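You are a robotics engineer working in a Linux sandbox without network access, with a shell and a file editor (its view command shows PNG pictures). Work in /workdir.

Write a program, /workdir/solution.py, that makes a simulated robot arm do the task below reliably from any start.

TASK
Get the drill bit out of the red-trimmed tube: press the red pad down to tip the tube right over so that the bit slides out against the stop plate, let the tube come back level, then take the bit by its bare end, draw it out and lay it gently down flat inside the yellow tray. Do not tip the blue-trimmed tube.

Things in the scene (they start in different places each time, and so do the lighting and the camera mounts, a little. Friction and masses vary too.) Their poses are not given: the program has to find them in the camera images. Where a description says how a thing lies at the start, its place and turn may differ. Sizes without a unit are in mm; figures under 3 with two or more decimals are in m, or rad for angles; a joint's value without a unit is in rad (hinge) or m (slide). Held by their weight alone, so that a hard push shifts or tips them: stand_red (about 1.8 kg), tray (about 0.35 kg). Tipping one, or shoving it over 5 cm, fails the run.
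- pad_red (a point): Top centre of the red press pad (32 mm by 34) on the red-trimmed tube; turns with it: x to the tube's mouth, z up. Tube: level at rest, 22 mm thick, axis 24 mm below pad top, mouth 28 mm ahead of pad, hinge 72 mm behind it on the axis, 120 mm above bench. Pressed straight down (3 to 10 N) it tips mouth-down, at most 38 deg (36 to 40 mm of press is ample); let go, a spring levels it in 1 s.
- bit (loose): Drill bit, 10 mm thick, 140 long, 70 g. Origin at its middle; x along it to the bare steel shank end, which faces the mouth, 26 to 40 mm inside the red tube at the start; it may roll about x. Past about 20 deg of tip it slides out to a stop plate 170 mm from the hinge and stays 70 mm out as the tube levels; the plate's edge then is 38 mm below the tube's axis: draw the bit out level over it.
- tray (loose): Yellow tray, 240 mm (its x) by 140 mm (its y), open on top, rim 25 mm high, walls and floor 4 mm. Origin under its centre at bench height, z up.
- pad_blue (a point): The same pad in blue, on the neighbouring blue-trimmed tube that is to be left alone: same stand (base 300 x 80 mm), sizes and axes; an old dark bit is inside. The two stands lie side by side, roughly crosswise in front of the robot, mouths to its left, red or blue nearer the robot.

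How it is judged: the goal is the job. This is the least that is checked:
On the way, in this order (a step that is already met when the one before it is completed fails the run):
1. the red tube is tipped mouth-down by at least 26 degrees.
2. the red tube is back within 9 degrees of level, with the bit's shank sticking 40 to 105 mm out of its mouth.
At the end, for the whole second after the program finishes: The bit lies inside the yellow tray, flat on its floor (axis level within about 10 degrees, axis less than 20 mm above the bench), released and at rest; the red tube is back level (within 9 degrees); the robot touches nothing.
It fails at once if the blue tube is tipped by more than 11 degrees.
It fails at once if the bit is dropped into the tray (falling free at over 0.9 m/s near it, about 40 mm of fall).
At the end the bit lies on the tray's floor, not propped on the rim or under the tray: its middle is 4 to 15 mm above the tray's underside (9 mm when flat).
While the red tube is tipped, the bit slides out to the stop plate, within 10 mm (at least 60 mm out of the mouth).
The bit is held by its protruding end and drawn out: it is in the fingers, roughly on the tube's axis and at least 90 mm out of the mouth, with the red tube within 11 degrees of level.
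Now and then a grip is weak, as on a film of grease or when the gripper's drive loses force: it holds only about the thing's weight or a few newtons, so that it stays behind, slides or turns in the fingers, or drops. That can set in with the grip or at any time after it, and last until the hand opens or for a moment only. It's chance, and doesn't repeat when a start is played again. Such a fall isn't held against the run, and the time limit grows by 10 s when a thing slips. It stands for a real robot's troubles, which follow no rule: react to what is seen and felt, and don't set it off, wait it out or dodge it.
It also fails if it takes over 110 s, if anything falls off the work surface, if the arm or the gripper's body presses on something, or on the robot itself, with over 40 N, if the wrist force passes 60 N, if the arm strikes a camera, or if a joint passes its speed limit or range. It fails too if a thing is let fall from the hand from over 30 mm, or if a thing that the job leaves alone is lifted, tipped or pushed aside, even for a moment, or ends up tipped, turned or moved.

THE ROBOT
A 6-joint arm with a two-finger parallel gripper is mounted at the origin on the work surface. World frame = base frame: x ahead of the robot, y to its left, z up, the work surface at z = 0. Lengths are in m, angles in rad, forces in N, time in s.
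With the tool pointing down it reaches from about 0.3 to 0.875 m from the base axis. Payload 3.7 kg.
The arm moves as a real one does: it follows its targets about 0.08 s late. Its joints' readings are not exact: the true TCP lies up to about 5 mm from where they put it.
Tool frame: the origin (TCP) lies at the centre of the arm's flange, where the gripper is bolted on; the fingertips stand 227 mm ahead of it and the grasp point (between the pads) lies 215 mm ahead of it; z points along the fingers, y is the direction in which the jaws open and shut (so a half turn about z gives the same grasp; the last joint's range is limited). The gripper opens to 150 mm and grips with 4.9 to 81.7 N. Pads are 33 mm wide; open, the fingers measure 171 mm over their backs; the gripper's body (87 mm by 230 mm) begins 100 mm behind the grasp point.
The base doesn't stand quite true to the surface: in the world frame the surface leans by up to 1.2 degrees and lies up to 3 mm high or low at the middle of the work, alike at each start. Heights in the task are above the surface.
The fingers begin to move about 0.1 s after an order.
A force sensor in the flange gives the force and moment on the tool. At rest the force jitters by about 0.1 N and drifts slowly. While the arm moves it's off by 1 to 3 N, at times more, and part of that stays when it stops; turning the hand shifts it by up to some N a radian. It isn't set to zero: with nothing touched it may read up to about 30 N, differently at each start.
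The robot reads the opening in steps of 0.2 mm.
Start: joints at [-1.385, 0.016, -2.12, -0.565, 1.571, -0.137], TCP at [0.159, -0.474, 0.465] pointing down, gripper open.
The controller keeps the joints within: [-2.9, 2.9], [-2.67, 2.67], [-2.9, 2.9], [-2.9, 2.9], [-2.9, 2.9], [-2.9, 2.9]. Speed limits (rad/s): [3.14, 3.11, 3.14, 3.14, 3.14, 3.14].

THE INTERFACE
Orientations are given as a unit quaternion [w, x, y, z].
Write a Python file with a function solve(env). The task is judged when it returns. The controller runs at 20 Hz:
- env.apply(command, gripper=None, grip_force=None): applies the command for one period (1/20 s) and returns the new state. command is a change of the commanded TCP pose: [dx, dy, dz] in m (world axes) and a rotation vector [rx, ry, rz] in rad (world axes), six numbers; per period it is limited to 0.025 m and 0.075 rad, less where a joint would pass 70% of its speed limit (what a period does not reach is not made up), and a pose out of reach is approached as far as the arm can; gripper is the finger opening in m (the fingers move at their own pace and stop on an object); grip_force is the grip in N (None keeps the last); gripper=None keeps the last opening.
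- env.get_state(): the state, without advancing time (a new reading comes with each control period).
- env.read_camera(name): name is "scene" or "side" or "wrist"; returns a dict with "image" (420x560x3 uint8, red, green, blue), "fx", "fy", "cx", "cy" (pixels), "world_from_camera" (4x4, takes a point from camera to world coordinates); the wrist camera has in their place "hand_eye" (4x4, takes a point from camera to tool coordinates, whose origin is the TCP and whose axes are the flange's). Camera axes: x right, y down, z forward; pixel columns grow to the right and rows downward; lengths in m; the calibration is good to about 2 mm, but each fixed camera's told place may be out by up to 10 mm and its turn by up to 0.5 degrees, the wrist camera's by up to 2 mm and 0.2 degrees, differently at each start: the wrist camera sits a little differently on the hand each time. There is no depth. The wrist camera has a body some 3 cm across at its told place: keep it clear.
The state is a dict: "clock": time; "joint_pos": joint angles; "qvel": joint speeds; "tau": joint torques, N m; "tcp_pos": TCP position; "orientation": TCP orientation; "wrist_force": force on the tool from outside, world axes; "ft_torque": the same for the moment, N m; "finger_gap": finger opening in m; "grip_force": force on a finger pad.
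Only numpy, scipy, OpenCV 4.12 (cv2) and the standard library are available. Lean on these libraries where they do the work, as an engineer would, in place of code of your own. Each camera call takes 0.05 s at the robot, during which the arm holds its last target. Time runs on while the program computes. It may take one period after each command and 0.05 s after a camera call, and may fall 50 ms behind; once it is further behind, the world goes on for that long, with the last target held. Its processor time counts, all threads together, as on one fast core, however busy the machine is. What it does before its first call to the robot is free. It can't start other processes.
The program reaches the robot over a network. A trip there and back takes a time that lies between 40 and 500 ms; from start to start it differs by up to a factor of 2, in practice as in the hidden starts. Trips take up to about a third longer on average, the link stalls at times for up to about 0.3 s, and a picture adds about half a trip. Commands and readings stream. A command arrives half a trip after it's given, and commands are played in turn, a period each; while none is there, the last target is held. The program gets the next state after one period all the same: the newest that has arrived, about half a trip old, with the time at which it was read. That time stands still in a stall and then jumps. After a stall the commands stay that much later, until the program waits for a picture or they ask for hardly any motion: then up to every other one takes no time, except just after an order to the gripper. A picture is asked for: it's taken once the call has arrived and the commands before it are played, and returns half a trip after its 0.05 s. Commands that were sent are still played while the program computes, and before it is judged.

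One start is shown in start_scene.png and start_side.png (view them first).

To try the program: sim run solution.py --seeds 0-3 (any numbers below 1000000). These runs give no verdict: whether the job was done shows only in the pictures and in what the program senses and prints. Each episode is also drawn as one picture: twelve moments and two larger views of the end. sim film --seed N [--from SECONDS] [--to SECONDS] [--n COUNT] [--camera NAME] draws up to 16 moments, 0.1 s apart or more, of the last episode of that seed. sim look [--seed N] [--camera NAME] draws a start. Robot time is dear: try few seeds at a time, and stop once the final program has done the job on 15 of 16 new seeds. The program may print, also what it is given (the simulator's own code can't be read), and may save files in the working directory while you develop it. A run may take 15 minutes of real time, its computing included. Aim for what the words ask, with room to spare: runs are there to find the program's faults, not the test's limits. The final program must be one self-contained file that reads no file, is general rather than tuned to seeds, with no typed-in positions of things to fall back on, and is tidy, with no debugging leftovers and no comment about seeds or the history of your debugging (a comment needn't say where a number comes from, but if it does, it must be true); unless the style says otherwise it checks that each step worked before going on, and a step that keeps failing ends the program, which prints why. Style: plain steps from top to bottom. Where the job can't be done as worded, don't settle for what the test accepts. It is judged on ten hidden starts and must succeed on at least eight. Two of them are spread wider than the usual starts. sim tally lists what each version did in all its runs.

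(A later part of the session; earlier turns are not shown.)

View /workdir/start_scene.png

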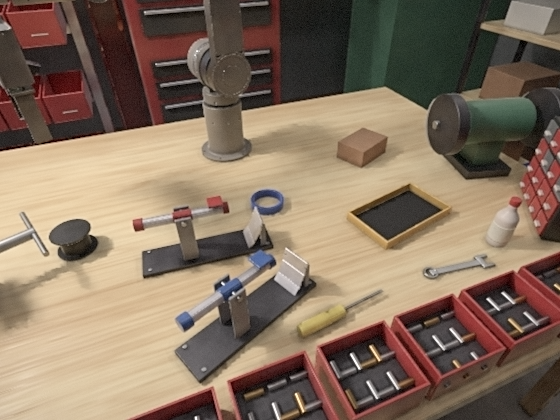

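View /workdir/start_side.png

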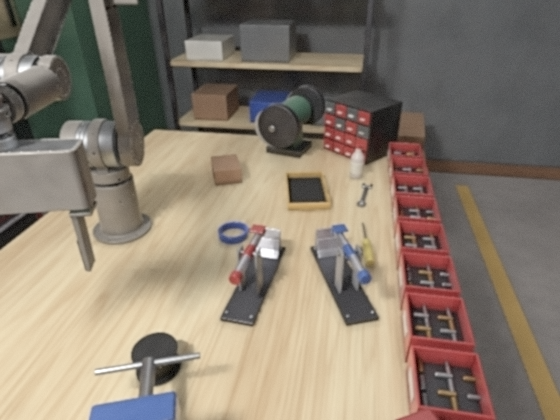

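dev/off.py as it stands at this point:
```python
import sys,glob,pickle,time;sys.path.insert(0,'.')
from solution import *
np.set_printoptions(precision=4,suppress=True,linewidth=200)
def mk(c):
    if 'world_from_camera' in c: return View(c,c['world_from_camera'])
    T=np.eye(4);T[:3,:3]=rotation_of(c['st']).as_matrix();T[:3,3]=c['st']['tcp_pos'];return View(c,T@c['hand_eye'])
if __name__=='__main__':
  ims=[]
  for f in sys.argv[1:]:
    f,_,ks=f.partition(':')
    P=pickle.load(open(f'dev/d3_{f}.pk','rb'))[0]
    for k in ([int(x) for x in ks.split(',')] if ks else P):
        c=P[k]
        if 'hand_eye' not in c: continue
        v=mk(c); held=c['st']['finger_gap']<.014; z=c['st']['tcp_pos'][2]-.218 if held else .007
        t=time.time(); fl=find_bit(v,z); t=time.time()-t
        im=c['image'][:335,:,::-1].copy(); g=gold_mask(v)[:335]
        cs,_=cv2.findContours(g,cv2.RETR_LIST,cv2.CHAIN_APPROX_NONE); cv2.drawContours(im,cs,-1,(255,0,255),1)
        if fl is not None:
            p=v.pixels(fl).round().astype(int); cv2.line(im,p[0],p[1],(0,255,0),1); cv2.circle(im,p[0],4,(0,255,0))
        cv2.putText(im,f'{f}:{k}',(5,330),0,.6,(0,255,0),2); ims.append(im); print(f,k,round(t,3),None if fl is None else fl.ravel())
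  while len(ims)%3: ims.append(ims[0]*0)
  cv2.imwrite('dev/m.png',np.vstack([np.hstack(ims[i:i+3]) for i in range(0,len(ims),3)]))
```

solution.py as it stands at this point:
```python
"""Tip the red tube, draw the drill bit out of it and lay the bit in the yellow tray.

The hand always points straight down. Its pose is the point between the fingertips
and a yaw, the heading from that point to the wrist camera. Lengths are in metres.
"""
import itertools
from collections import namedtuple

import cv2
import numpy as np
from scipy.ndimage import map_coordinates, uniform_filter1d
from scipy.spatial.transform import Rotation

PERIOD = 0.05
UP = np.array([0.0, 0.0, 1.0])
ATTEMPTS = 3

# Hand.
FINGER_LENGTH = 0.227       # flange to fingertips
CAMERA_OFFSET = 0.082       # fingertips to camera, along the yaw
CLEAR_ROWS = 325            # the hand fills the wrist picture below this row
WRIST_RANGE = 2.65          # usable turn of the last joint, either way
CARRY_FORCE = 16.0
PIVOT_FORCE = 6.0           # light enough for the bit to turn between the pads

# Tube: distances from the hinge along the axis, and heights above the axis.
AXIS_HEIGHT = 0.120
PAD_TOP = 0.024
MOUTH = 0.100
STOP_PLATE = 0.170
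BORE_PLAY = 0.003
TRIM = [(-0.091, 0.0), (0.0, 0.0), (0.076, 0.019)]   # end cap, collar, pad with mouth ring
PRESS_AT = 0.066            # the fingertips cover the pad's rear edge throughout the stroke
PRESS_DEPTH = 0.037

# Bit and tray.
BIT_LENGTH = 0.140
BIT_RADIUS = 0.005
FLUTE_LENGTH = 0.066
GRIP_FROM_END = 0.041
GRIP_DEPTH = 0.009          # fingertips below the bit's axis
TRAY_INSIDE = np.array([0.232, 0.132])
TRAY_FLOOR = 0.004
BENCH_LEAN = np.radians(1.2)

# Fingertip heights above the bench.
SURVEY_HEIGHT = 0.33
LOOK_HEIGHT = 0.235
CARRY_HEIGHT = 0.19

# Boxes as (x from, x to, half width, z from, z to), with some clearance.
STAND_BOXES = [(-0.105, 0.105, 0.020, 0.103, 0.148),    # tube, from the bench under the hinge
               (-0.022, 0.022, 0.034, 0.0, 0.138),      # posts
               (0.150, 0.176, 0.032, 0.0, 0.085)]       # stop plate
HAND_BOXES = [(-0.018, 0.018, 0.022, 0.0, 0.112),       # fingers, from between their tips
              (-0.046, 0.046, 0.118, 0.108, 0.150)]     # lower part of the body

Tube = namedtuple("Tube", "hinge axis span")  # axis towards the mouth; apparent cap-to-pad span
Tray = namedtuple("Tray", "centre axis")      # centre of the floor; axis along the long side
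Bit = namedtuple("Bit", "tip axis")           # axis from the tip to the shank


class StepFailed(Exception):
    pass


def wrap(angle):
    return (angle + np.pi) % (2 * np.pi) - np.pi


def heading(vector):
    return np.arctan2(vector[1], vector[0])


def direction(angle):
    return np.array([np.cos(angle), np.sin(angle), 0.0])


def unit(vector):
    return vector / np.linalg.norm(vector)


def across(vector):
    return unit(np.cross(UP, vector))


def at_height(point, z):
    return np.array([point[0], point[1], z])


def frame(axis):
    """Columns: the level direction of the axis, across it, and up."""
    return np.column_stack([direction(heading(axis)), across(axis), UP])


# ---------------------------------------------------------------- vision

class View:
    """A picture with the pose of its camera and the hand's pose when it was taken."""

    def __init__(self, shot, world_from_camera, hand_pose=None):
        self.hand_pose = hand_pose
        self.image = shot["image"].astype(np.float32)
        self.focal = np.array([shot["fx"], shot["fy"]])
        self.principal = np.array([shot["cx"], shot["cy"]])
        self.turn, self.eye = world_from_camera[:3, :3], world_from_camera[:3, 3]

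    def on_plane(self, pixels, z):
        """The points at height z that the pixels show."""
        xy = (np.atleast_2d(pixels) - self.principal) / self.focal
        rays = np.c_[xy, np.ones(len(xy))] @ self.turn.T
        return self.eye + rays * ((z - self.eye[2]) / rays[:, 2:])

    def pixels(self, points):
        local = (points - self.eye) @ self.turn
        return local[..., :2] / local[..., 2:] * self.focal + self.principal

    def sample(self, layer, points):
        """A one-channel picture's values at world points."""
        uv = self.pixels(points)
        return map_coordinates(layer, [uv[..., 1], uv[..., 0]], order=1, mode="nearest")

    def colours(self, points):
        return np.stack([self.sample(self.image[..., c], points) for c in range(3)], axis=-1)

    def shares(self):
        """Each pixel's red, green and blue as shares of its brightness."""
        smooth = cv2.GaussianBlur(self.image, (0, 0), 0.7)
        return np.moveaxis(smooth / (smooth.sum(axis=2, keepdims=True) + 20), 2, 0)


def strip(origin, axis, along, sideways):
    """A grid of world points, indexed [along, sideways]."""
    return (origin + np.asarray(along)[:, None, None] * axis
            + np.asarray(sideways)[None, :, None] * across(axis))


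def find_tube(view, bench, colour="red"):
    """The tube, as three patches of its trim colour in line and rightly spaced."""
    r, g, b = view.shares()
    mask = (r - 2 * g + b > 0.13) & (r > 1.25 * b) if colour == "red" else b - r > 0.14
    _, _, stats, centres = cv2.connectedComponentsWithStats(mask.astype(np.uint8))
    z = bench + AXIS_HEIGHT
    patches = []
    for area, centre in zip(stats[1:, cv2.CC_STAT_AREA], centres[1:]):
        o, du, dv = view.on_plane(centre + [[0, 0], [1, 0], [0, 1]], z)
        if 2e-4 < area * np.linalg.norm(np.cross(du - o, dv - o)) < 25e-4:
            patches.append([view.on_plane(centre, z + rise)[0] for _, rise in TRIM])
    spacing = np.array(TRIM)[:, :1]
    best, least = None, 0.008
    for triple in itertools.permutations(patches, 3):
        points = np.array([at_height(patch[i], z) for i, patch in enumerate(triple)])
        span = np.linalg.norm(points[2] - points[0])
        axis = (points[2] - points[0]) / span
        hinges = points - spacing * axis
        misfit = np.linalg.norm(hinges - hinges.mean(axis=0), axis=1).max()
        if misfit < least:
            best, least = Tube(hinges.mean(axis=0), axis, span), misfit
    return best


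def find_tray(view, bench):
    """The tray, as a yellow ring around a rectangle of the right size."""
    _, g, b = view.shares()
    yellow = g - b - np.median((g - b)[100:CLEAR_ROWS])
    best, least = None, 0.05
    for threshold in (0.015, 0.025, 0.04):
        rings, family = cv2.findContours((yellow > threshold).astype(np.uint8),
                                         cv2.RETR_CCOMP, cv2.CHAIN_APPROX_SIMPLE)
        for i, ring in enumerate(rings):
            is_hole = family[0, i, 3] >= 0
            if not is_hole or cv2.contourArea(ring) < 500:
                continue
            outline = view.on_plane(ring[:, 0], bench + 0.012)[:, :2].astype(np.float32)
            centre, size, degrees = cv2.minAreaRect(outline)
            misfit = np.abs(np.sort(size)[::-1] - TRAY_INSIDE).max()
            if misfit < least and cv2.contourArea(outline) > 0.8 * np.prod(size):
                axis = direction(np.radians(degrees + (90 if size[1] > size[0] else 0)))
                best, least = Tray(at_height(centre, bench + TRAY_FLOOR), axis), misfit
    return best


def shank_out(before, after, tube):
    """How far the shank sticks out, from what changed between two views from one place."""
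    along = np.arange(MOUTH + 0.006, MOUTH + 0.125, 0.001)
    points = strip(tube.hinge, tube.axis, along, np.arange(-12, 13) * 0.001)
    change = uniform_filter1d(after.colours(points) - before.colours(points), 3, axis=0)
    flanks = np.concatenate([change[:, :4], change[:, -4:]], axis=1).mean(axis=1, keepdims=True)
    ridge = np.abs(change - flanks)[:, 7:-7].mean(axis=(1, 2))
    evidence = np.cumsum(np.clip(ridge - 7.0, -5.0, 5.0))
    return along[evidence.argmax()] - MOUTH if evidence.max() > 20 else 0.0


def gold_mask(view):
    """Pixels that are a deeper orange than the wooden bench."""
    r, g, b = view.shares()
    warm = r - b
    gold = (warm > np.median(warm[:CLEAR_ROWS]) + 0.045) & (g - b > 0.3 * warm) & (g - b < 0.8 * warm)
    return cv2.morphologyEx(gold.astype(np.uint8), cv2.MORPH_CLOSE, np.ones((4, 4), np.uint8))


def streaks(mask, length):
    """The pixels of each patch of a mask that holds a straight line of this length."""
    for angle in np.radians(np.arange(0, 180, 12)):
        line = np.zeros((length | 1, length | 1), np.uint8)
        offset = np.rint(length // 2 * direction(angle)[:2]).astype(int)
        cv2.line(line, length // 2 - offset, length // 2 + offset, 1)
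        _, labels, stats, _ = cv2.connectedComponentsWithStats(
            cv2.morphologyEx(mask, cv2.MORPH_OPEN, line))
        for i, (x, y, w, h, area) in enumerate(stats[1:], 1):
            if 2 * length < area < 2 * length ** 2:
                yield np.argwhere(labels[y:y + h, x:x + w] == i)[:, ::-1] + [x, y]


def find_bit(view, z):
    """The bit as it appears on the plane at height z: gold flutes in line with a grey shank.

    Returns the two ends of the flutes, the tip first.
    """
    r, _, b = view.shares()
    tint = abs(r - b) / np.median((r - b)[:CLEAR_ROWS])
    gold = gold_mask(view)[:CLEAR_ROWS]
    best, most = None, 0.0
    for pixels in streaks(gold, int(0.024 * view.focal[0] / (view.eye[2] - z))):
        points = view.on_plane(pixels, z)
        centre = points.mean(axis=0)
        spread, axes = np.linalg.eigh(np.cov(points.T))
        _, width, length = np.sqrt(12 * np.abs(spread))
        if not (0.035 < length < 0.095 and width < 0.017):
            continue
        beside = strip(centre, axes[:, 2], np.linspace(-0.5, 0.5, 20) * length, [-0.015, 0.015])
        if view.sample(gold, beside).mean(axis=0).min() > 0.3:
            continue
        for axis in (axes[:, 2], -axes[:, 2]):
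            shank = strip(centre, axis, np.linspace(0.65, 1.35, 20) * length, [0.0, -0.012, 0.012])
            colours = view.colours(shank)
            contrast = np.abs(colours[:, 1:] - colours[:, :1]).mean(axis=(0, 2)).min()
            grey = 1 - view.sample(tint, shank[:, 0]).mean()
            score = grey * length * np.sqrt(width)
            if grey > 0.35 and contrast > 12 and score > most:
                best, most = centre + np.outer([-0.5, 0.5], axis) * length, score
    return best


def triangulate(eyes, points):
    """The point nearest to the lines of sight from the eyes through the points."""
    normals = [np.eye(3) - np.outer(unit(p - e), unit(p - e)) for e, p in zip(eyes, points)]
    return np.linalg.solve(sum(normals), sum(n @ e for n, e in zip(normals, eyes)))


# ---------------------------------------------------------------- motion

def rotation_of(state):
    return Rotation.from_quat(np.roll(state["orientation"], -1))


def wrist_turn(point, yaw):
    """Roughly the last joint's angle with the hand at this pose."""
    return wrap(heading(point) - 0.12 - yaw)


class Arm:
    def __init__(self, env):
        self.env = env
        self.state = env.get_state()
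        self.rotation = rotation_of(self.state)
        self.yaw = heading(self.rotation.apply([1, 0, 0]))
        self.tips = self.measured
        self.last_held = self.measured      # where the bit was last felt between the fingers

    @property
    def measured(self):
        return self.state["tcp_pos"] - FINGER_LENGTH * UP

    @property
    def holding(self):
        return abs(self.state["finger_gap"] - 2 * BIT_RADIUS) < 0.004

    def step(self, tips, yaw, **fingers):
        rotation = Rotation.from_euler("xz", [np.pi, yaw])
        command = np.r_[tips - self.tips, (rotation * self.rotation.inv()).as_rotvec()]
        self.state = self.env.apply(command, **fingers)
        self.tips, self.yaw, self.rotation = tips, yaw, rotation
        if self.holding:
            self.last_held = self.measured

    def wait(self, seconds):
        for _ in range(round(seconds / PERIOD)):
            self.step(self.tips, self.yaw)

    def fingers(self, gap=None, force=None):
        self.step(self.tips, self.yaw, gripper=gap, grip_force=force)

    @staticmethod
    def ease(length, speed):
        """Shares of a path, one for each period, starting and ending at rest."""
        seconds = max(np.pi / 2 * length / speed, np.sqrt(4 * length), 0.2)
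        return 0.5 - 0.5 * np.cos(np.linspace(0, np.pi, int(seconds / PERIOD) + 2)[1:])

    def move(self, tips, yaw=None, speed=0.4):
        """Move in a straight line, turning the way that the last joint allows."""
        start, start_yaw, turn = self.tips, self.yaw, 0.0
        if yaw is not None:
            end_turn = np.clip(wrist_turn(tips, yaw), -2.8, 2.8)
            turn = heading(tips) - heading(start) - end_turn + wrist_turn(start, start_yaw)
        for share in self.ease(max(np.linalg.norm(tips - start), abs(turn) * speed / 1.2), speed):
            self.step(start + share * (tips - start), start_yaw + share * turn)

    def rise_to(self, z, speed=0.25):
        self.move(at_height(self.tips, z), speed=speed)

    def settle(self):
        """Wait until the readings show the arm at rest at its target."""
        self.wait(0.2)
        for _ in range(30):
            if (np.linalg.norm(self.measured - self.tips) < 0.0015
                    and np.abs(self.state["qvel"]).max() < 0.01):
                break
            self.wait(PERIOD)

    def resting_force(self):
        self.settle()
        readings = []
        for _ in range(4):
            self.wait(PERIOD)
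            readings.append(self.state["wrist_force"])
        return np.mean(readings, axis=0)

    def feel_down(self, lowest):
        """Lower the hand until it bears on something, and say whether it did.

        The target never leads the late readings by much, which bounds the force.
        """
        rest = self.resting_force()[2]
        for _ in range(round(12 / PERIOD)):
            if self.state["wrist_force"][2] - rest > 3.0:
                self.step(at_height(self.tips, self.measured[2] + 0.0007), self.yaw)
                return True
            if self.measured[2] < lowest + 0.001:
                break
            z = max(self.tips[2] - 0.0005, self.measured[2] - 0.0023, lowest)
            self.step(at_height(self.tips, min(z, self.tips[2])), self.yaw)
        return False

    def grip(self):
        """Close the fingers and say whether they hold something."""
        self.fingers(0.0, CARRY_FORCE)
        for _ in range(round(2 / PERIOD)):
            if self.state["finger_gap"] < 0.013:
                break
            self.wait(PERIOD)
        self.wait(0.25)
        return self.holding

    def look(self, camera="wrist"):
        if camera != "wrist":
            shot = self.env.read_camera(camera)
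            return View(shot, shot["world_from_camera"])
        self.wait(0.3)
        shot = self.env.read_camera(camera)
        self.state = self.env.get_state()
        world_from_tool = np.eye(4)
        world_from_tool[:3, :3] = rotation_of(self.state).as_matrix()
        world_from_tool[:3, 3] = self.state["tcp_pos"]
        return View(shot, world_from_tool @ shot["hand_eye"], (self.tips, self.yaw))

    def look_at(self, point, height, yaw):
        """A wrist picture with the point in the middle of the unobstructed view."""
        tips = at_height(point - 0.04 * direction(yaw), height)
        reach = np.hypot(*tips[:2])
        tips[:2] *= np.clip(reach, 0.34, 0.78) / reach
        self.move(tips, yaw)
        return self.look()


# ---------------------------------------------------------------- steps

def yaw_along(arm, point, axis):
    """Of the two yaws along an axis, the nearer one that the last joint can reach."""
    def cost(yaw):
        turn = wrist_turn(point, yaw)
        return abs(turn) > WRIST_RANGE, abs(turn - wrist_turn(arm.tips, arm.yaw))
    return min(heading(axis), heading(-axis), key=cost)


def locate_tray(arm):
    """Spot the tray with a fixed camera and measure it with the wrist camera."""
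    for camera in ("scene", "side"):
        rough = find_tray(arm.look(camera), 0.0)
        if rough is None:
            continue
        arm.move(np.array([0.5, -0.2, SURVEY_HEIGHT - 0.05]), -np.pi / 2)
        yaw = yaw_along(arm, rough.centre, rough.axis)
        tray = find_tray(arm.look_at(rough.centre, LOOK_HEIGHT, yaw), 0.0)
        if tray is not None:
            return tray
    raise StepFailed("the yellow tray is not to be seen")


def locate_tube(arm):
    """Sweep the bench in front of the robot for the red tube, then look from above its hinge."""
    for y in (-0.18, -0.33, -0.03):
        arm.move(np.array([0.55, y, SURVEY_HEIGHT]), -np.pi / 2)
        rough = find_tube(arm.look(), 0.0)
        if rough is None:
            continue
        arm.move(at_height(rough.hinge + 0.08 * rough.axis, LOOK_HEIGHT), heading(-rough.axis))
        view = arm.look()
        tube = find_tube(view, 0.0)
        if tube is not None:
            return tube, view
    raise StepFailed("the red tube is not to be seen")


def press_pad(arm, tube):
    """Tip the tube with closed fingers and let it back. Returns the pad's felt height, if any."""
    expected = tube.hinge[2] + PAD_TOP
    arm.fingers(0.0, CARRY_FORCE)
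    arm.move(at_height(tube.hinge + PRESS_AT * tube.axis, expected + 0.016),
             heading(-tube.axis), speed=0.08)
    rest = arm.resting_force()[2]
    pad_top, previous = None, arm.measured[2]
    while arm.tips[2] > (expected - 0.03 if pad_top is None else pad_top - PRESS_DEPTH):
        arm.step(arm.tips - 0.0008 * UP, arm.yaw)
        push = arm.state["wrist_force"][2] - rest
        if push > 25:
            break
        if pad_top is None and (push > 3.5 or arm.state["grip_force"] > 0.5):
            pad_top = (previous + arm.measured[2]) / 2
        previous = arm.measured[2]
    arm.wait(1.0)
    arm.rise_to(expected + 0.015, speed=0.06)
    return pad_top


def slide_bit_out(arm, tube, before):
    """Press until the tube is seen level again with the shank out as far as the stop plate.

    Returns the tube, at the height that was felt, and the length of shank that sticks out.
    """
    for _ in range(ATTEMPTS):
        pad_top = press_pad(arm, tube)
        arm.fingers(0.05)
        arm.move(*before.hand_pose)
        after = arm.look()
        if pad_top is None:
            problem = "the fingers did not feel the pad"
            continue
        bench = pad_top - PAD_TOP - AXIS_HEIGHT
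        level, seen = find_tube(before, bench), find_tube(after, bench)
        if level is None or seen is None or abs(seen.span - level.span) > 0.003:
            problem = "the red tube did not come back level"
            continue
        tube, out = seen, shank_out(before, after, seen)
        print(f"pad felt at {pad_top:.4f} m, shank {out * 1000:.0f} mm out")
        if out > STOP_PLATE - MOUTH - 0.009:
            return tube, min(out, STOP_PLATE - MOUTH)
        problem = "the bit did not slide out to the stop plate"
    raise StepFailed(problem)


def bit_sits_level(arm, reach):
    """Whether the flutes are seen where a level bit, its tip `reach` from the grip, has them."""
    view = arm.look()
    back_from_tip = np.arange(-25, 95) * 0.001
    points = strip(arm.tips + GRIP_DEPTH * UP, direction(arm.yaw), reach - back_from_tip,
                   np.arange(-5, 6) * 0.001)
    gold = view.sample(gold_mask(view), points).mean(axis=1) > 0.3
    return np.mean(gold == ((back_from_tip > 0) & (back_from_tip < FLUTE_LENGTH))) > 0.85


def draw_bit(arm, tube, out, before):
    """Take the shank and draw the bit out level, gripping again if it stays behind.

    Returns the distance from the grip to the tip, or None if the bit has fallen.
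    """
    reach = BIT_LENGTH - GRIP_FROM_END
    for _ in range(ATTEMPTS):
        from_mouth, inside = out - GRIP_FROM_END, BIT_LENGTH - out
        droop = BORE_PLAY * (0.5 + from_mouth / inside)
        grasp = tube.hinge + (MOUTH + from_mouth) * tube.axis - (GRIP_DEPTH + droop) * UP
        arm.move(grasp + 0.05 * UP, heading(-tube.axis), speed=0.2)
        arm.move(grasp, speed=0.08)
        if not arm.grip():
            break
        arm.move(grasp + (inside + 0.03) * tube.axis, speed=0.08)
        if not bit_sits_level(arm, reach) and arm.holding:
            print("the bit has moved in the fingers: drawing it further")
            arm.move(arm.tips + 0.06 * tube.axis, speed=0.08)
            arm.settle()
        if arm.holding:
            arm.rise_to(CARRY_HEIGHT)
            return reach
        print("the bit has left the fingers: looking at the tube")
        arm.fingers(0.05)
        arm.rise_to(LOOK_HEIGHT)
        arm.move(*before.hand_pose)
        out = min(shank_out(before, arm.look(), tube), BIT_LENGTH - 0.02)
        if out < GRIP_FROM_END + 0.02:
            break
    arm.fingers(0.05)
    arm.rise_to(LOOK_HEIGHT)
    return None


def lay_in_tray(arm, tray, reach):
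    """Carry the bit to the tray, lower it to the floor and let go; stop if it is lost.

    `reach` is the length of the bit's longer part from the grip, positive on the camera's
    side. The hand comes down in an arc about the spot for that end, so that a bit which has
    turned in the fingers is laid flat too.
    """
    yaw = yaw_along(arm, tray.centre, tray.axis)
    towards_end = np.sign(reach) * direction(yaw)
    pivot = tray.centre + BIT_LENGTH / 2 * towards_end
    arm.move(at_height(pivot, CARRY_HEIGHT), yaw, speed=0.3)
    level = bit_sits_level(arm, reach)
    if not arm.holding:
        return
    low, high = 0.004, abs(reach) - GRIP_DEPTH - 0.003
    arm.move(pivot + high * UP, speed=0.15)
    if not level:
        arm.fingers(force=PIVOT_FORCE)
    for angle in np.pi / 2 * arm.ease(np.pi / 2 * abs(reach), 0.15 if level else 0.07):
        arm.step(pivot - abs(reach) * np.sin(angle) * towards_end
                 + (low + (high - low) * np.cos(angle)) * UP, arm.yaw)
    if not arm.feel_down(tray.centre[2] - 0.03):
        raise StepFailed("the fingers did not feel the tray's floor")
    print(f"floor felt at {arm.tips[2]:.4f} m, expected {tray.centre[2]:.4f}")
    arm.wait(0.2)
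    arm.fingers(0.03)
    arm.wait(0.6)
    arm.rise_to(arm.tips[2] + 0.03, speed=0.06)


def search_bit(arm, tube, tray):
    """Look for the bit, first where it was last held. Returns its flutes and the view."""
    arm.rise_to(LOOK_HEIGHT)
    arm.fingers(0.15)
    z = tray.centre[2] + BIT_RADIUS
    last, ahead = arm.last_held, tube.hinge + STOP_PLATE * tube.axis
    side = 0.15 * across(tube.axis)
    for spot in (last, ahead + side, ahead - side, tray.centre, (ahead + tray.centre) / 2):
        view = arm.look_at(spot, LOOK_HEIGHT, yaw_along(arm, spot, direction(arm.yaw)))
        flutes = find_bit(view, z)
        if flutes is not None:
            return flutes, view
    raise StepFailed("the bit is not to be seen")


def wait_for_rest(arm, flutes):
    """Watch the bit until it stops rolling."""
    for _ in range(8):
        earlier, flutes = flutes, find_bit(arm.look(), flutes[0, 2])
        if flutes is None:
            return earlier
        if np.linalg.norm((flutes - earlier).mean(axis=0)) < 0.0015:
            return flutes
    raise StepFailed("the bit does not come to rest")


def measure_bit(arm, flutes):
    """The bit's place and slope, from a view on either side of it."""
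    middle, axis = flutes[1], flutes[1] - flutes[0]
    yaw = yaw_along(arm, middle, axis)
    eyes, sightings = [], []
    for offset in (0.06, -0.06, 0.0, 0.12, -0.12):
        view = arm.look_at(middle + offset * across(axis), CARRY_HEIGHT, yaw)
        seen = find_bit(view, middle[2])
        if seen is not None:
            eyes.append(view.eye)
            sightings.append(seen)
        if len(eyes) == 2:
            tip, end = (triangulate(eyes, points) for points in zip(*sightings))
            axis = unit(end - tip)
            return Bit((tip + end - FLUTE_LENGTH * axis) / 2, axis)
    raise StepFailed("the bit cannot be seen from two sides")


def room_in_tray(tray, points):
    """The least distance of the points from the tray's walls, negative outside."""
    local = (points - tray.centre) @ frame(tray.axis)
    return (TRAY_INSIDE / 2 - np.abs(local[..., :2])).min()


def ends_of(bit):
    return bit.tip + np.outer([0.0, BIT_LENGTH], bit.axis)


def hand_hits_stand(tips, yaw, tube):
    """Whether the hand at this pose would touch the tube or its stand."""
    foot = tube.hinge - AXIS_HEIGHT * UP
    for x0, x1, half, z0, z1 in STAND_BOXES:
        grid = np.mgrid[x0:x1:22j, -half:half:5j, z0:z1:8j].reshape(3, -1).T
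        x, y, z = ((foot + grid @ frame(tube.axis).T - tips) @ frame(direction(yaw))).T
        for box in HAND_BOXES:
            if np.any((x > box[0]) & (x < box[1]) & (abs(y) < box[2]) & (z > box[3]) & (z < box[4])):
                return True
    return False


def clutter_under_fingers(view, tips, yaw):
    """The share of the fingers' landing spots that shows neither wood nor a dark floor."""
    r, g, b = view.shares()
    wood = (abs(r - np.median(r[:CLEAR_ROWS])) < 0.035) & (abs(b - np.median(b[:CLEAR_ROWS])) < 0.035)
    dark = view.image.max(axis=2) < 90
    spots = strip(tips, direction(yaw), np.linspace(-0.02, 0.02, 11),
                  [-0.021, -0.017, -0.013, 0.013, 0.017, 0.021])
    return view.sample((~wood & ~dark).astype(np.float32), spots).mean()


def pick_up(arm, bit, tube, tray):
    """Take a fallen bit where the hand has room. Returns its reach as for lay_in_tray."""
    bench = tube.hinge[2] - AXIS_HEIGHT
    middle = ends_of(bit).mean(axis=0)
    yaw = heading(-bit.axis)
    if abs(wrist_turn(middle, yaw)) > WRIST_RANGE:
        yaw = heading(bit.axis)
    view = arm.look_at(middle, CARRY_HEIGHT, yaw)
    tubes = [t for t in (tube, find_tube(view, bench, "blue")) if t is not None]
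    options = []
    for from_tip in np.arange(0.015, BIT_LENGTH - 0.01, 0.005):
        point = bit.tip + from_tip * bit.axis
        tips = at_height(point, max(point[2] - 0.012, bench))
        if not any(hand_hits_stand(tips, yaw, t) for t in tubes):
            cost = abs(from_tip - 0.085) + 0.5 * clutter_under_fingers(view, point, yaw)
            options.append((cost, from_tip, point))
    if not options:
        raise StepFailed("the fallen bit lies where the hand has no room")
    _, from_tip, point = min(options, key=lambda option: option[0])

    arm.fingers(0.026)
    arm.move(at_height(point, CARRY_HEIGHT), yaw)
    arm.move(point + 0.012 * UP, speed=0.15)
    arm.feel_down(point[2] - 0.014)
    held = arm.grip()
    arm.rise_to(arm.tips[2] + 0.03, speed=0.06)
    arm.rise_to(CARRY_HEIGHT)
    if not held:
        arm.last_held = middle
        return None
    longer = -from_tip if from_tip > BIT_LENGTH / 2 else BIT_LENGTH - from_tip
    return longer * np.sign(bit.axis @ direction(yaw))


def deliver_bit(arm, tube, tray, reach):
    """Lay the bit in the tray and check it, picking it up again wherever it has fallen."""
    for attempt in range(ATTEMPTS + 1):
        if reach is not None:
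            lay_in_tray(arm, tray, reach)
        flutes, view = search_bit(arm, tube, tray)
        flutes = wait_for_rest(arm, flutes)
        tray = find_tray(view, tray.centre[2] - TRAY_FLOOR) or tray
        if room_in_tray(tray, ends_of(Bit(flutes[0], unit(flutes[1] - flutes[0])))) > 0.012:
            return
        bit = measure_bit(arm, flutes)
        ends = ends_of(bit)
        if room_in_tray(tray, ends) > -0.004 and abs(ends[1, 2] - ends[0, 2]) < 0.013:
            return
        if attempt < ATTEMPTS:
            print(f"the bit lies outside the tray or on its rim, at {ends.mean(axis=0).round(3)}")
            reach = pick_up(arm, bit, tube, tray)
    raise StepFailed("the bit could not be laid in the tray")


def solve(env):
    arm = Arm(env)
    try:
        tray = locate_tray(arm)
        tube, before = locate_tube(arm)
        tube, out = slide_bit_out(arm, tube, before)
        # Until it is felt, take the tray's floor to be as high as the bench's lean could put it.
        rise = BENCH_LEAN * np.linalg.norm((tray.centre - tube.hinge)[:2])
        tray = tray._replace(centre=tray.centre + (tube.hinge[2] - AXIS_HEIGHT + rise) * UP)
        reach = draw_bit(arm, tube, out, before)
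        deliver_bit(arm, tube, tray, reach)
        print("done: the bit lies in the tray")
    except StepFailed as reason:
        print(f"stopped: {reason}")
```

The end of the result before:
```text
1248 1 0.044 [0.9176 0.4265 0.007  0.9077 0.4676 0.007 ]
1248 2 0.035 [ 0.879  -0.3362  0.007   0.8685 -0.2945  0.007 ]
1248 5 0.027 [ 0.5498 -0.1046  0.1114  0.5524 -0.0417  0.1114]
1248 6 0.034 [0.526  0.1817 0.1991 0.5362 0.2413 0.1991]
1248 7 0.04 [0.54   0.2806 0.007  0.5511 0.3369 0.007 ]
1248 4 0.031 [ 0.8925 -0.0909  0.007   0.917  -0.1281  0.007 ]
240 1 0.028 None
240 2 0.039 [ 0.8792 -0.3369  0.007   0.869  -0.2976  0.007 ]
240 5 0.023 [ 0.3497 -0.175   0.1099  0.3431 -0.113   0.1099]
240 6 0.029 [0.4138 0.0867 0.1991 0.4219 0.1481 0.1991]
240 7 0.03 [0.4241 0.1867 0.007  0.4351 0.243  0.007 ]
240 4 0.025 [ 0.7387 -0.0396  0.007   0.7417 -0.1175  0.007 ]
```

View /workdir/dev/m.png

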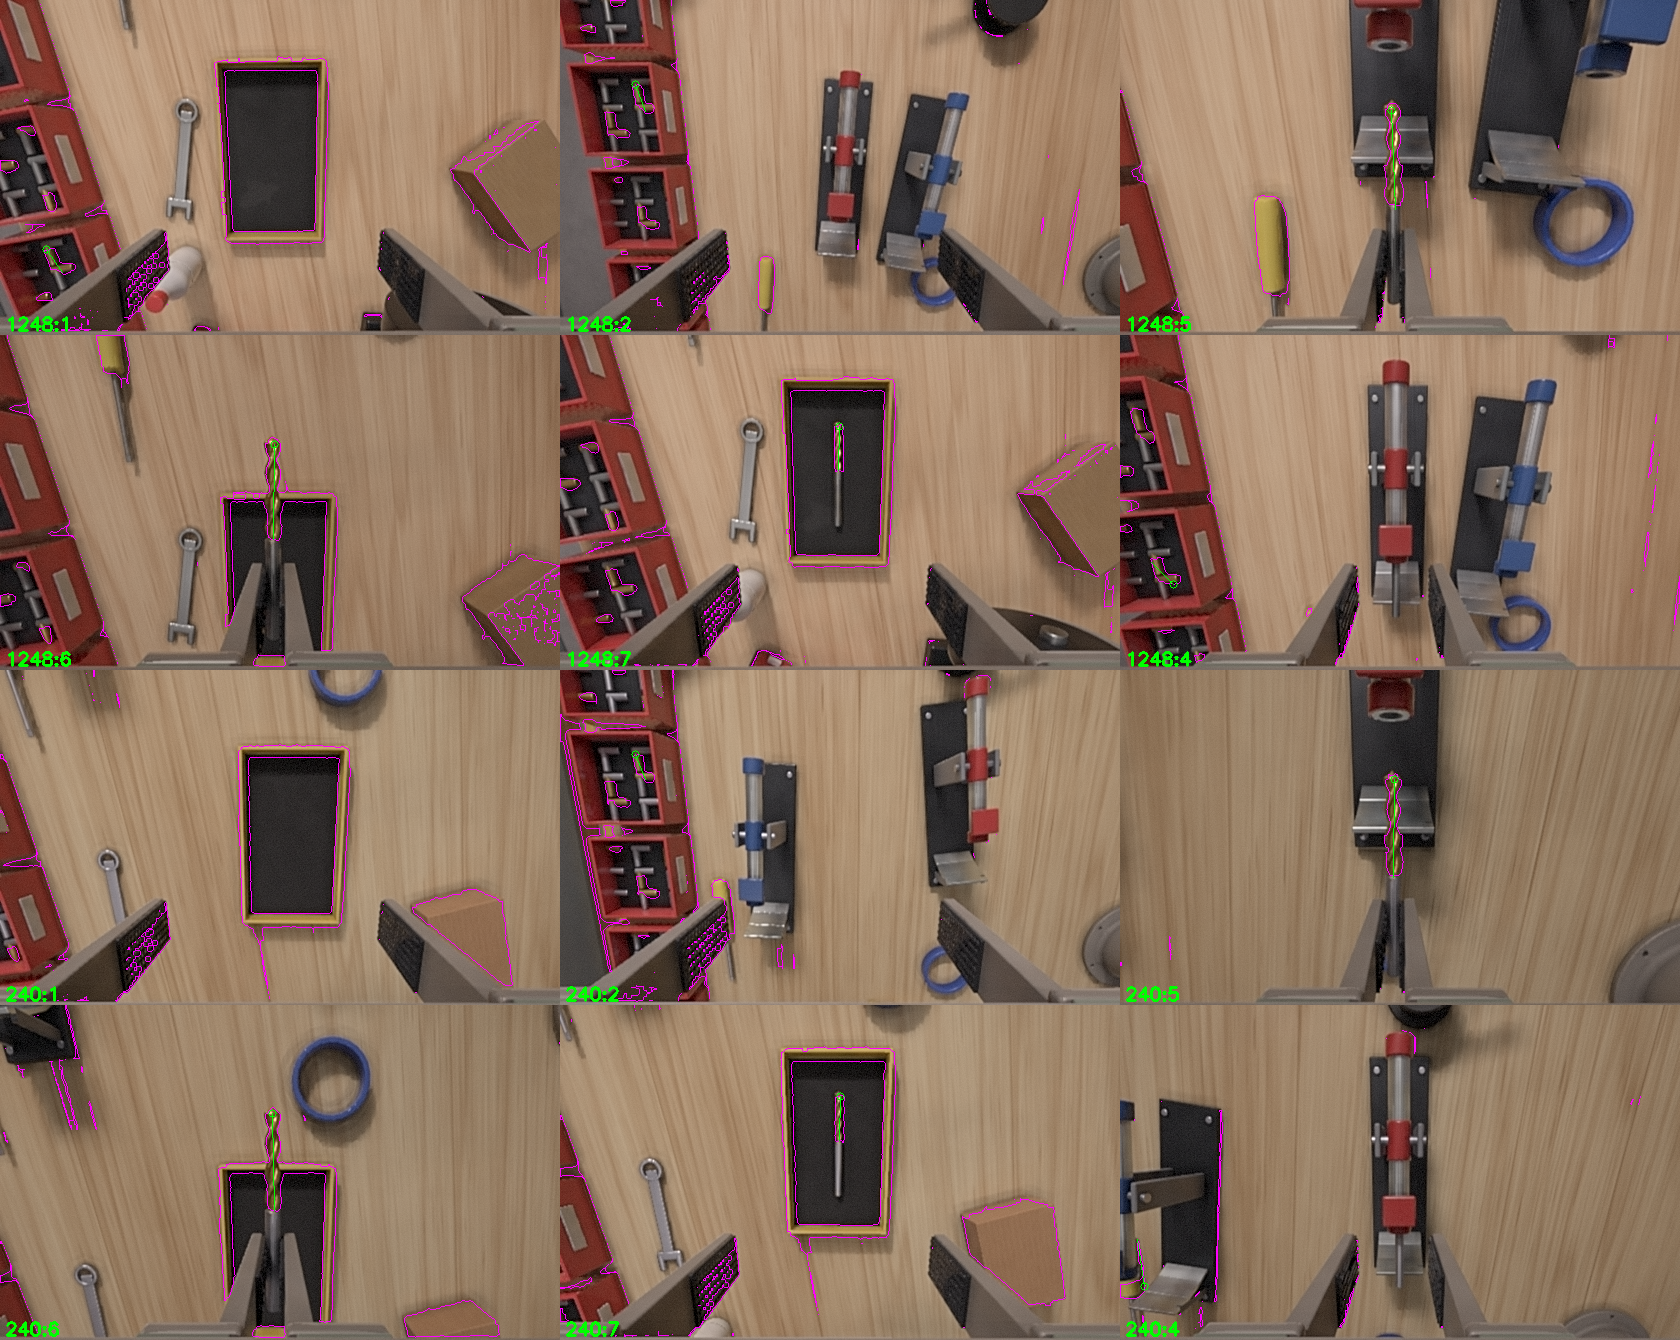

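```bash
cd /workdir; python3 - <<'E'
s=open('solution.py').read()
a=s.index('def find_bit'); b=s.index('def triangulate')
s=s[:a]+'''def bins_mask(view):
    """The red parts bins with their contents, which include brass pins."""
    bins = np.zeros(view.image.shape[:2], np.uint8)
    for outline in cv2.findContours(trim_mask(view, "red"), cv2.RETR_EXTERNAL,
                                    cv2.CHAIN_APPROX_SIMPLE)[0]:
        hull = cv2.convexHull(outline)
        if cv2.contourArea(hull) > 3500:
            cv2.fillConvexPoly(bins, hull, 1)
    return bins


def fit_bar(points):
    """Centre, axis, length and width of the bar that the points fill."""
    spread, axes = np.linalg.eigh(np.cov(points.T))
    _, width, length = np.sqrt(12 * np.abs(spread))
    return points.mean(axis=0), axes[:, 2], length, width


def find_bit(view, z):
    """The bit as it appears on the plane at height z: gold flutes in line with a grey shank.

    Returns the two ends of the flutes, the tip first.
    """
    r, _, b = view.shares()
    tint = abs(r - b) / np.median((r - b)[:CLEAR_ROWS])
    gold = (gold_mask(view) & ~bins_mask(view))[:CLEAR_ROWS]
    gold_points = view.on_plane(np.argwhere(gold)[:, ::-1], z)
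    best, most = None, 0.0
    for pixels in streaks(gold, int(0.024 * view.focal[0] / (view.eye[2] - z))):
        centre, axis, length, width = fit_bar(view.on_plane(pixels, z))
        if not (0.035 < length < 0.095 and width < 0.018):
            continue
        for _ in range(2):
            x, y, _ = np.abs((gold_points - centre) @ frame(axis)).T
            centre, axis, length, width = fit_bar(gold_points[(x < length / 2 + 0.005) & (y < 0.009)])
        flutes = strip(centre, axis, np.linspace(-0.4, 0.4, 25) * length, [-0.002, 0.002])
        ripple = np.abs(np.diff(view.colours(flutes).mean(axis=2), axis=0)).mean()
        for to_shank in (axis, -axis):
            shank = strip(centre, to_shank, np.linspace(0.65, 1.35, 20) * length, [0, -0.012, 0.012])
            colours = view.colours(shank)
            contrast = np.abs(colours[:, 1:] - colours[:, :1]).mean(axis=(0, 2)).min()
            grey = 1 - view.sample(tint, shank[:, 0]).mean()
            score = grey * length * width
            if DBG: print('    ',centre[:2],round(length,3),round(width,3),'ripple %.1f grey %.2f contrast %.0f'%(ripple,grey,contrast)) if grey>.2 else 0
            if ripple > 6 and grey > 0.35 and contrast > 12 and score > most:
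                best, most = centre + np.outer([-0.5, 0.5], to_shank) * length, score
    return best


'''+s[b:]
s=s.replace('ATTEMPTS = 3\n','ATTEMPTS = 3\nDBG = False\n')
s=s.replace('''def find_tube(view, bench, colour="red"):
    """The tube, as three patches of its trim colour in line and rightly spaced."""
    r, g, b = view.shares()
    mask = (r - 2 * g + b > 0.13) & (r > 1.25 * b) if colour == "red" else b - r > 0.14
    _, _, stats, centres = cv2.connectedComponentsWithStats(mask.astype(np.uint8))
''','''def trim_mask(view, colour):
    r, g, b = view.shares()
    mask = (r - 2 * g + b > 0.13) & (r > 1.25 * b) if colour == "red" else b - r > 0.14
    return mask.astype(np.uint8)


def find_tube(view, bench, colour="red"):
    """The tube, as three patches of its trim colour in line and rightly spaced."""
    _, _, stats, centres = cv2.connectedComponentsWithStats(trim_mask(view, colour))
''')
s=s.replace('''        if room_in_tray(tray, ends_of(Bit(flutes[0], unit(flutes[1] - flutes[0])))) > 0.012:
            return
        bit = measure_bit(arm, flutes)
        ends = ends_of(bit)
        if room_in_tray(tray, ends) > -0.004 and abs(ends[1, 2] - ends[0, 2]) < 0.013:
            return
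        if attempt < ATTEMPTS:
            print(f"the bit lies outside the tray or on its rim, at {ends.mean(axis=0).round(3)}")
            reach = pick_up(arm, bit, tube, tray)
''','''        if room_in_tray(tray, bit_from(flutes)) > 0:
            return
        if attempt < ATTEMPTS:
            print("the bit lies outside the tray or on its rim: picking it up")
            reach = pick_up(arm, measure_bit(arm, flutes), tube)
''')
s=s.replace('''            tip, end = (triangulate(eyes, points) for points in zip(*sightings))
            axis = unit(end - tip)
            return Bit((tip + end - FLUTE_LENGTH * axis) / 2, axis)
''','''            return bit_from([triangulate(eyes, points) for points in zip(*sightings)])
''')
s=s.replace('''def triangulate(''','''def bit_from(flutes):
    axis = unit(flutes[1] - flutes[0])
    return Bit((flutes[0] + flutes[1] - FLUTE_LENGTH * axis) / 2, axis)


def triangulate(''')
a=s.index('def room_in_tray'); b=s.index('def hand_hits_stand')
s=s[:a]+'''def room_in_tray(tray, bit):
    """The least distance of the bit's ends from the tray's walls, negative beyond them."""
    ends = bit.tip + np.outer([0.0, BIT_LENGTH], bit.axis)
    local = (ends - tray.centre) @ frame(tray.axis)
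    return (TRAY_INSIDE / 2 - np.abs(local[:, :2])).min()


'''+s[b:]
s=s.replace('def pick_up(arm, bit, tube, tray)','def pick_up(arm, bit, tube)').replace('middle = ends_of(bit).mean(axis=0)','middle = bit.tip + BIT_LENGTH / 2 * bit.axis')
s=s.replace('arm.feel_down(point[2] - 0.014)','arm.feel_down(point[2] - (0.025 if point[2] < bench + 0.025 else 0.014))')
open('solution.py','w').write(s)
E
sed -i 's/^if __name__==.__main__.:/&\n  import solution; solution.DBG=True/' dev/off.py
python3 dev/off.py 1248:1,2,5,6,7,4 240:1,2,5,6,7,4
cat > dev/inj.py <<'E'

_apply=_Env.apply
def _inj(s,c,**k):
    if not hasattr(s,'n'): s.n=-1; s.p0=None; s.done=False
    if s.log and not s.done:
        st=s.log[-1][2]
        if s.p0 is None and abs(st['finger_gap']-.0097)<.001 and st['grip_force']>10: s.p0=st['tcp_pos']
        if s.p0 is not None and s.n<0 and np.linalg.norm(st['tcp_pos']-s.p0)>=DIST:
            s.n=0; k=dict(k,gripper=GAP); print('  INJECT',st['clock'])
        elif s.n>=0:
            s.n+=1
            if k.get('gripper') is not None: s.done=True
            elif s.n>=STEPS: k=dict(k,gripper=0.0); s.done=True
    return _apply(s,c,**k)
_Env.apply=_inj
E
cat > dev/go.sh <<'E'
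#!/bin/bash
# seeds [DIST GAP STEPS]
cd /workdir
if [ -n "$2" ]; then (cat solution.py dev/wrap.py dev/inj.py; echo "DIST,GAP,STEPS=$2,$3,$4") > dev/t_$1.py; else cat solution.py dev/wrap.py > dev/t_$1.py; fi
sim run dev/t_$1.py --seeds $1 | grep -v -E "find_tube|find_tray" 
E
chmod +x dev/go.sh
```

```text
     [0.7659 0.4885] 0.047 0.016 ripple 10.2 grey 0.64 contrast 12
     [0.7692 0.494 ] 0.045 0.018 ripple 12.4 grey 0.67 contrast 12
     [0.7736 0.4934] 0.047 0.016 ripple 10.7 grey 0.66 contrast 8
     [0.7736 0.4934] 0.047 0.016 ripple 10.7 grey 0.38 contrast 29
     [0.7748 0.4938] 0.043 0.017 ripple 9.9 grey 0.76 contrast 12
     [0.7748 0.4938] 0.043 0.017 ripple 9.9 grey 0.38 contrast 28
     [0.7783 0.4967] 0.04 0.016 ripple 11.1 grey 0.41 contrast 9
     [0.7569 0.4832] 0.045 0.016 ripple 10.5 grey 0.34 contrast 26
     [0.7571 0.484 ] 0.047 0.017 ripple 6.5 grey 0.22 contrast 30
     [0.7804 0.5023] 0.055 0.017 ripple 9.6 grey 0.26 contrast 30
     [0.7603 0.4855] 0.088 0.016 ripple 8.8 grey 0.29 contrast 17
     [0.7635 0.4936] 0.055 0.017 ripple 8.0 grey 0.46 contrast 17
     [0.7824 0.4882] 0.054 0.017 ripple 10.6 grey 0.31 contrast 31
     [0.7638 0.4946] 0.051 0.016 ripple 8.5 grey 0.69 contrast 14
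     [0.7642 0.4941] 0.048 0.017 ripple 9.4 grey 0.71 contrast 16
     [0.7893 0.5185] 0.04 0.016 ripple 9.4 grey 0.77 contrast 29
1248 1 0.059 [0.7865 0.5034 0.007  0.7419 0.4848 0.007 ]
1248 2 0.026 None
     [ 0.5514 -0.0674] 0.049 0.01 ripple 19.8 grey 0.36 contrast 25
     [ 0.5514 -0.0674] 0.049 0.01 ripple 19.8 grey 0.89 contrast 27
     [ 0.5509 -0.0745] 0.066 0.01 ripple 27.0 grey 0.88 contrast 29
     [ 0.5509 -0.0745] 0.066 0.01 ripple 27.0 grey 0.88 contrast 29
     [ 0.5514 -0.0674] 0.049 0.01 ripple 19.8 grey 0.36 contrast 25
     [ 0.5514 -0.0674] 0.049 0.01 ripple 19.8 grey 0.89 contrast 27
1248 5 0.03 [ 0.5489 -0.1073  0.1114  0.553  -0.0417  0.1114]
     [0.3944 0.3265] 0.068 0.013 ripple 4.0 grey 0.44 contrast 4
     [0.3945 0.3258] 0.068 0.014 ripple 3.9 grey 0.42 contrast 5
     [0.3947 0.3248] 0.067 0.014 ripple 3.9 grey 0.40 contrast 6
     [0.5318 0.2159] 0.048 0.012 ripple 19.2 grey 0.87 contrast 40
     [0.3949 0.3234] 0.065 0.015 ripple 3.9 grey 0.35 contrast 8
     [0.5309 0.2105] 0.061 0.012 ripple 25.3 grey 0.88 contrast 32
     [0.568  0.2477] 0.096 0.008 ripple 5.5 grey 0.49 contrast 10
     [0.5309 0.2105] 0.061 0.012 ripple 25.3 grey 0.88 contrast 32
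     [0.5682 0.2485] 0.098 0.008 ripple 4.6 grey 0.49 contrast 9
     [0.5022 0.2693] 0.109 0.009 ripple 4.2 grey 0.52 contrast 2
1248 6 0.044 [0.5263 0.1804 0.1991 0.5356 0.2406 0.1991]
     [0.5455 0.3086] 0.06 0.013 ripple 24.8 grey 0.38 contrast 4
     [0.5455 0.3086] 0.06 0.013 ripple 24.8 grey 0.76 contrast 49
     [0.5455 0.3086] 0.06 0.013 ripple 24.8 grey 0.38 contrast 4
     [0.5455 0.3086] 0.06 0.013 ripple 24.8 grey 0.76 contrast 49
     [0.753  0.5099] 0.056 0.016 ripple 10.6 grey 0.33 contrast 32
     [0.5455 0.3086] 0.06 0.013 ripple 24.8 grey 0.38 contrast 4
     [0.5455 0.3086] 0.06 0.013 ripple 24.8 grey 0.76 contrast 49
     [0.7533 0.5109] 0.063 0.016 ripple 8.9 grey 0.25 contrast 22
     [0.5455 0.3086] 0.06 0.013 ripple 24.8 grey 0.38 contrast 4
     [0.5455 0.3086] 0.06 0.013 ripple 24.8 grey 0.76 contrast 49
     [0.5455 0.3086] 0.06 0.013 ripple 24.8 grey 0.38 contrast 4
     [0.5455 0.3086] 0.06 0.013 ripple 24.8 grey 0.76 contrast 49
     [0.5455 0.3086] 0.06 0.013 ripple 24.8 grey 0.38 contrast 4
     [0.5455 0.3086] 0.06 0.013 ripple 24.8 grey 0.76 contrast 49
     [0.744  0.4953] 0.053 0.017 ripple 7.2 grey 0.27 contrast 18
     [0.7443 0.4952] 0.05 0.016 ripple 6.9 grey 0.34 contrast 16
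     [0.7626 0.532 ] 0.092 0.015 ripple 7.2 grey 0.42 contrast 17
     [0.7425 0.4865] 0.042 0.014 ripple 4.4 grey 0.42 contrast 16
     [0.7443 0.4954] 0.044 0.016 ripple 6.0 grey 0.48 contrast 16
     [0.763  0.5331] 0.074 0.014 ripple 7.5 grey 0.63 contrast 32
1248 7 0.05 [0.7888 0.5596 0.007  0.7372 0.5067 0.007 ]
1248 4 0.025 None
     [0.5058 0.3763] 0.046 0.017 ripple 7.8 grey 0.77 contrast 4
     [0.5042 0.3764] 0.045 0.017 ripple 7.6 grey 0.77 contrast 4
240 1 0.043 None
     [0.6621 0.0263] 0.044 0.011 ripple 1.1 grey 0.37 contrast 12
     [0.662  0.0261] 0.045 0.011 ripple 1.0 grey 0.39 contrast 11
     [0.662  0.0261] 0.045 0.011 ripple 1.0 grey 0.39 contrast 11
240 2 0.03 None
     [ 0.3455 -0.1373] 0.048 0.01 ripple 16.1 grey 0.97 contrast 19
     [ 0.3455 -0.1373] 0.048 0.01 ripple 16.1 grey 0.37 contrast 24
     [ 0.3464 -0.1446] 0.065 0.01 ripple 21.3 grey 0.97 contrast 20
     [ 0.3464 -0.1446] 0.065 0.01 ripple 21.3 grey 0.97 contrast 20
240 5 0.029 [ 0.3505 -0.1769  0.1099  0.3424 -0.1123  0.1099]
     [0.4184 0.1219] 0.048 0.012 ripple 18.8 grey 0.97 contrast 39
     [0.4551 0.1516] 0.086 0.01 ripple 4.4 grey 0.44 contrast 7
     [0.4175 0.1166] 0.061 0.012 ripple 23.0 grey 0.97 contrast 32
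     [0.4555 0.154 ] 0.093 0.01 ripple 5.1 grey 0.51 contrast 5
     [0.4175 0.1166] 0.061 0.012 ripple 23.0 grey 0.97 contrast 32
     [0.4554 0.1537] 0.093 0.01 ripple 4.9 grey 0.51 contrast 5
     [0.3884 0.1735] 0.11 0.009 ripple 4.6 grey 0.51 contrast 1
240 6 0.037 [0.4132 0.0866 0.1991 0.4218 0.1466 0.1991]
     [0.4298 0.2152] 0.06 0.013 ripple 19.9 grey 0.32 contrast 4
     [0.4298 0.2152] 0.06 0.013 ripple 19.9 grey 0.89 contrast 100
     [0.4298 0.2152] 0.06 0.013 ripple 19.9 grey 0.32 contrast 4
     [0.4298 0.2152] 0.06 0.013 ripple 19.9 grey 0.89 contrast 100
     [0.4298 0.2152] 0.06 0.013 ripple 19.9 grey 0.32 contrast 4
     [0.4298 0.2152] 0.06 0.013 ripple 19.9 grey 0.89 contrast 100
     [0.4298 0.2152] 0.06 0.013 ripple 19.9 grey 0.32 contrast 4
     [0.4298 0.2152] 0.06 0.013 ripple 19.9 grey 0.89 contrast 100
     [0.507  0.3763] 0.046 0.017 ripple 7.7 grey 0.78 contrast 4
     [0.4298 0.2152] 0.06 0.013 ripple 19.9 grey 0.32 contrast 4
     [0.4298 0.2152] 0.06 0.013 ripple 19.9 grey 0.89 contrast 100
     [0.5058 0.3759] 0.046 0.017 ripple 7.8 grey 0.79 contrast 5
     [0.4298 0.2152] 0.06 0.013 ripple 19.9 grey 0.32 contrast 4
     [0.4298 0.2152] 0.06 0.013 ripple 19.9 grey 0.89 contrast 100
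     [0.6492 0.4403] 0.103 0.014 ripple 9.1 grey 0.21 contrast 39
240 7 0.043 [0.4252 0.1857 0.007  0.4344 0.2446 0.007 ]
     [ 0.7427 -0.061 ] 0.093 0.011 ripple 6.8 grey 0.21 contrast 17
     [ 0.4184 -0.0426] 0.061 0.005 ripple 5.3 grey 0.28 contrast 7
240 4 0.029 None
```

```bash
cd /workdir; python3 - <<'E'
s=open('solution.py').read()
s=s.replace('''    """A picture with the pose of its camera and the hand's pose when it was taken."""

    def __init__(self, shot, world_from_camera, hand_pose=None):
        self.hand_pose = hand_pose
''','''    """A picture with the pose of its camera and, from the wrist, the hand's pose and opening."""

    def __init__(self, shot, world_from_camera, hand_pose=None, gap=None):
        self.hand_pose, self.gap = hand_pose, gap
''')
s=s.replace('''        return View(shot, world_from_tool @ shot["hand_eye"], (self.tips, self.yaw))''','''        return View(shot, world_from_tool @ shot["hand_eye"], (self.tips, self.yaw),
                    self.state["finger_gap"])''')
a=s.index('def bins_mask'); b=s.index('def fit_bar')
s=s[:a]+'''def decoy_mask(view):
    """What can look like flutes: brass pins in the red parts bins, and the knurled fingers."""
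    decoys = np.zeros(view.image.shape[:2], np.uint8)
    for outline in cv2.findContours(trim_mask(view, "red"), cv2.RETR_EXTERNAL,
                                    cv2.CHAIN_APPROX_SIMPLE)[0]:
        hull = cv2.convexHull(outline)
        if cv2.contourArea(hull) > 3500:
            cv2.fillConvexPoly(decoys, hull, 1)
    tips, yaw = view.hand_pose
    for side in (-1, 1):
        faces = side * (view.gap / 2 + np.array([-0.003, 0.012]))
        corners = np.array(list(itertools.product((-0.02, 0.02), faces, (-0.003, 0.11))))
        outline = view.pixels(tips + corners @ frame(direction(yaw)).T).astype(np.int32)
        cv2.fillConvexPoly(decoys, cv2.convexHull(outline), 1)
    return decoys


'''+s[b:]
s=s.replace('~bins_mask','~decoy_mask').replace('score = grey * length * width','score = grey * length * ripple').replace('ripple > 6','ripple > 8')
open('solution.py','w').write(s)
s=open('dev/off.py').read()
s=s.replace("T@c['hand_eye'])","T@c['hand_eye'],(T[:3,3]-.227*UP,heading(T[:3,0])),c['st']['finger_gap'])").replace("solution.DBG=True","import os; solution.DBG=bool(os.environ.get('V'))")
open('dev/off.py','w').write(s)
E
python3 dev/off.py 1248:1,2,5,6,7,4 240:1,2,5,6,7,4
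dev/go.sh 20 0.095 0.02 8; dev/go.sh 21 0.22 0.02 8
```

```text
1248 1 0.039 None
1248 2 0.023 None
1248 5 0.031 [ 0.5489 -0.1073  0.1114  0.553  -0.0417  0.1114]
1248 6 0.041 [0.5263 0.1804 0.1991 0.5356 0.2406 0.1991]
1248 7 0.036 [0.5407 0.2791 0.007  0.5502 0.3381 0.007 ]
1248 4 0.024 None
240 1 0.034 None
240 2 0.024 None
240 5 0.03 [ 0.3505 -0.1769  0.1099  0.3424 -0.1123  0.1099]
240 6 0.039 [0.4132 0.0866 0.1991 0.4218 0.1466 0.1991]
240 7 0.034 [0.4252 0.1857 0.007  0.4344 0.2446 0.007 ]
240 4 0.028 None
seed 20: ran (40.91 s, 0.11 s of it while the program computed)
  peaks (forces smoothed over 0.04 s; joint_speed as a share of its limit): {'wrist_N': 9.04, 'joint_speed': 0.36}
  printed:
    tag 4808
      [19.7 pic4] shank_out 0.07000000000000006
    pad felt at 0.1380 m, shank 70 mm out
      [25.9 pic5] bit_sits_level True
      INJECT 25.9917
      [28.3 pic6] bit_sits_level False
      [30.6 pic7] find_bit None
      [32.6 pic8] find_bit None
      [34.9 pic9] find_bit None
      [37.4 pic10] find_bit None
      [39.3 pic11] find_bit None
    stopped: the bit is not to be seen
seed 20 drawn, picture: /workdir/pics/film_8_20.png
1 run
seed 21: ran (74.83 s, 0.91 s of it while the program computed)
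  peaks (forces smoothed over 0.04 s; joint_speed as a share of its limit): {'wrist_N': 31.96, 'joint_speed': 0.36}
  printed:
    tag 3244
      [23.2 pic5] shank_out 0.07000000000000006
    pad felt at 0.1361 m, shank 70 mm out
      [29.3 pic6] bit_sits_level True
      INJECT 31.2167
      [33.1 pic7] bit_sits_level False
      [35.1 pic8] find_bit [[0.5612 0.1054 0.0156]  [0.5619 0.1595 0.0156]]
      [36.2 pic9] find_bit [[0.5612 0.1054 0.0156]  [0.5615 0.1593 0.0156]]
      [36.2 pic9] room_in_tray -0.12144366872326363
    the bit lies outside the tray or on its rim: picking it up
      [38.0 pic10] find_bit None
      [39.7 pic11] find_bit [[0.5621 0.103  0.0156]  [0.5614 0.1623 0.0156]]
      [41.2 pic12] find_bit [[0.5604 0.1036 0.0156]  [0.5611 0.1629 0.0156]]
      [41.2 pic12] measure_bit Bit(tip=([0.5605, 0.1003, 0.004 ]), axis=([0.0101, 0.9887, 0.1497]))
      [59.1 pic13] pick_up 0.085
      [60.8 pic14] bit_sits_level True
    floor felt at 0.0060 m, expected 0.0106
      [72.3 pic15] find_bit [[0.5857 0.2733 0.0156]  [0.5863 0.3306 0.0156]]
      [73.3 pic16] find_bit [[0.5855 0.2722 0.0156]  [0.5858 0.3304 0.0156]]
      [73.3 pic16] room_in_tray 0.04259164792874398
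    done: the bit lies in the tray
seed 21 drawn, picture: /workdir/pics/film_9_21.png
1 run
```

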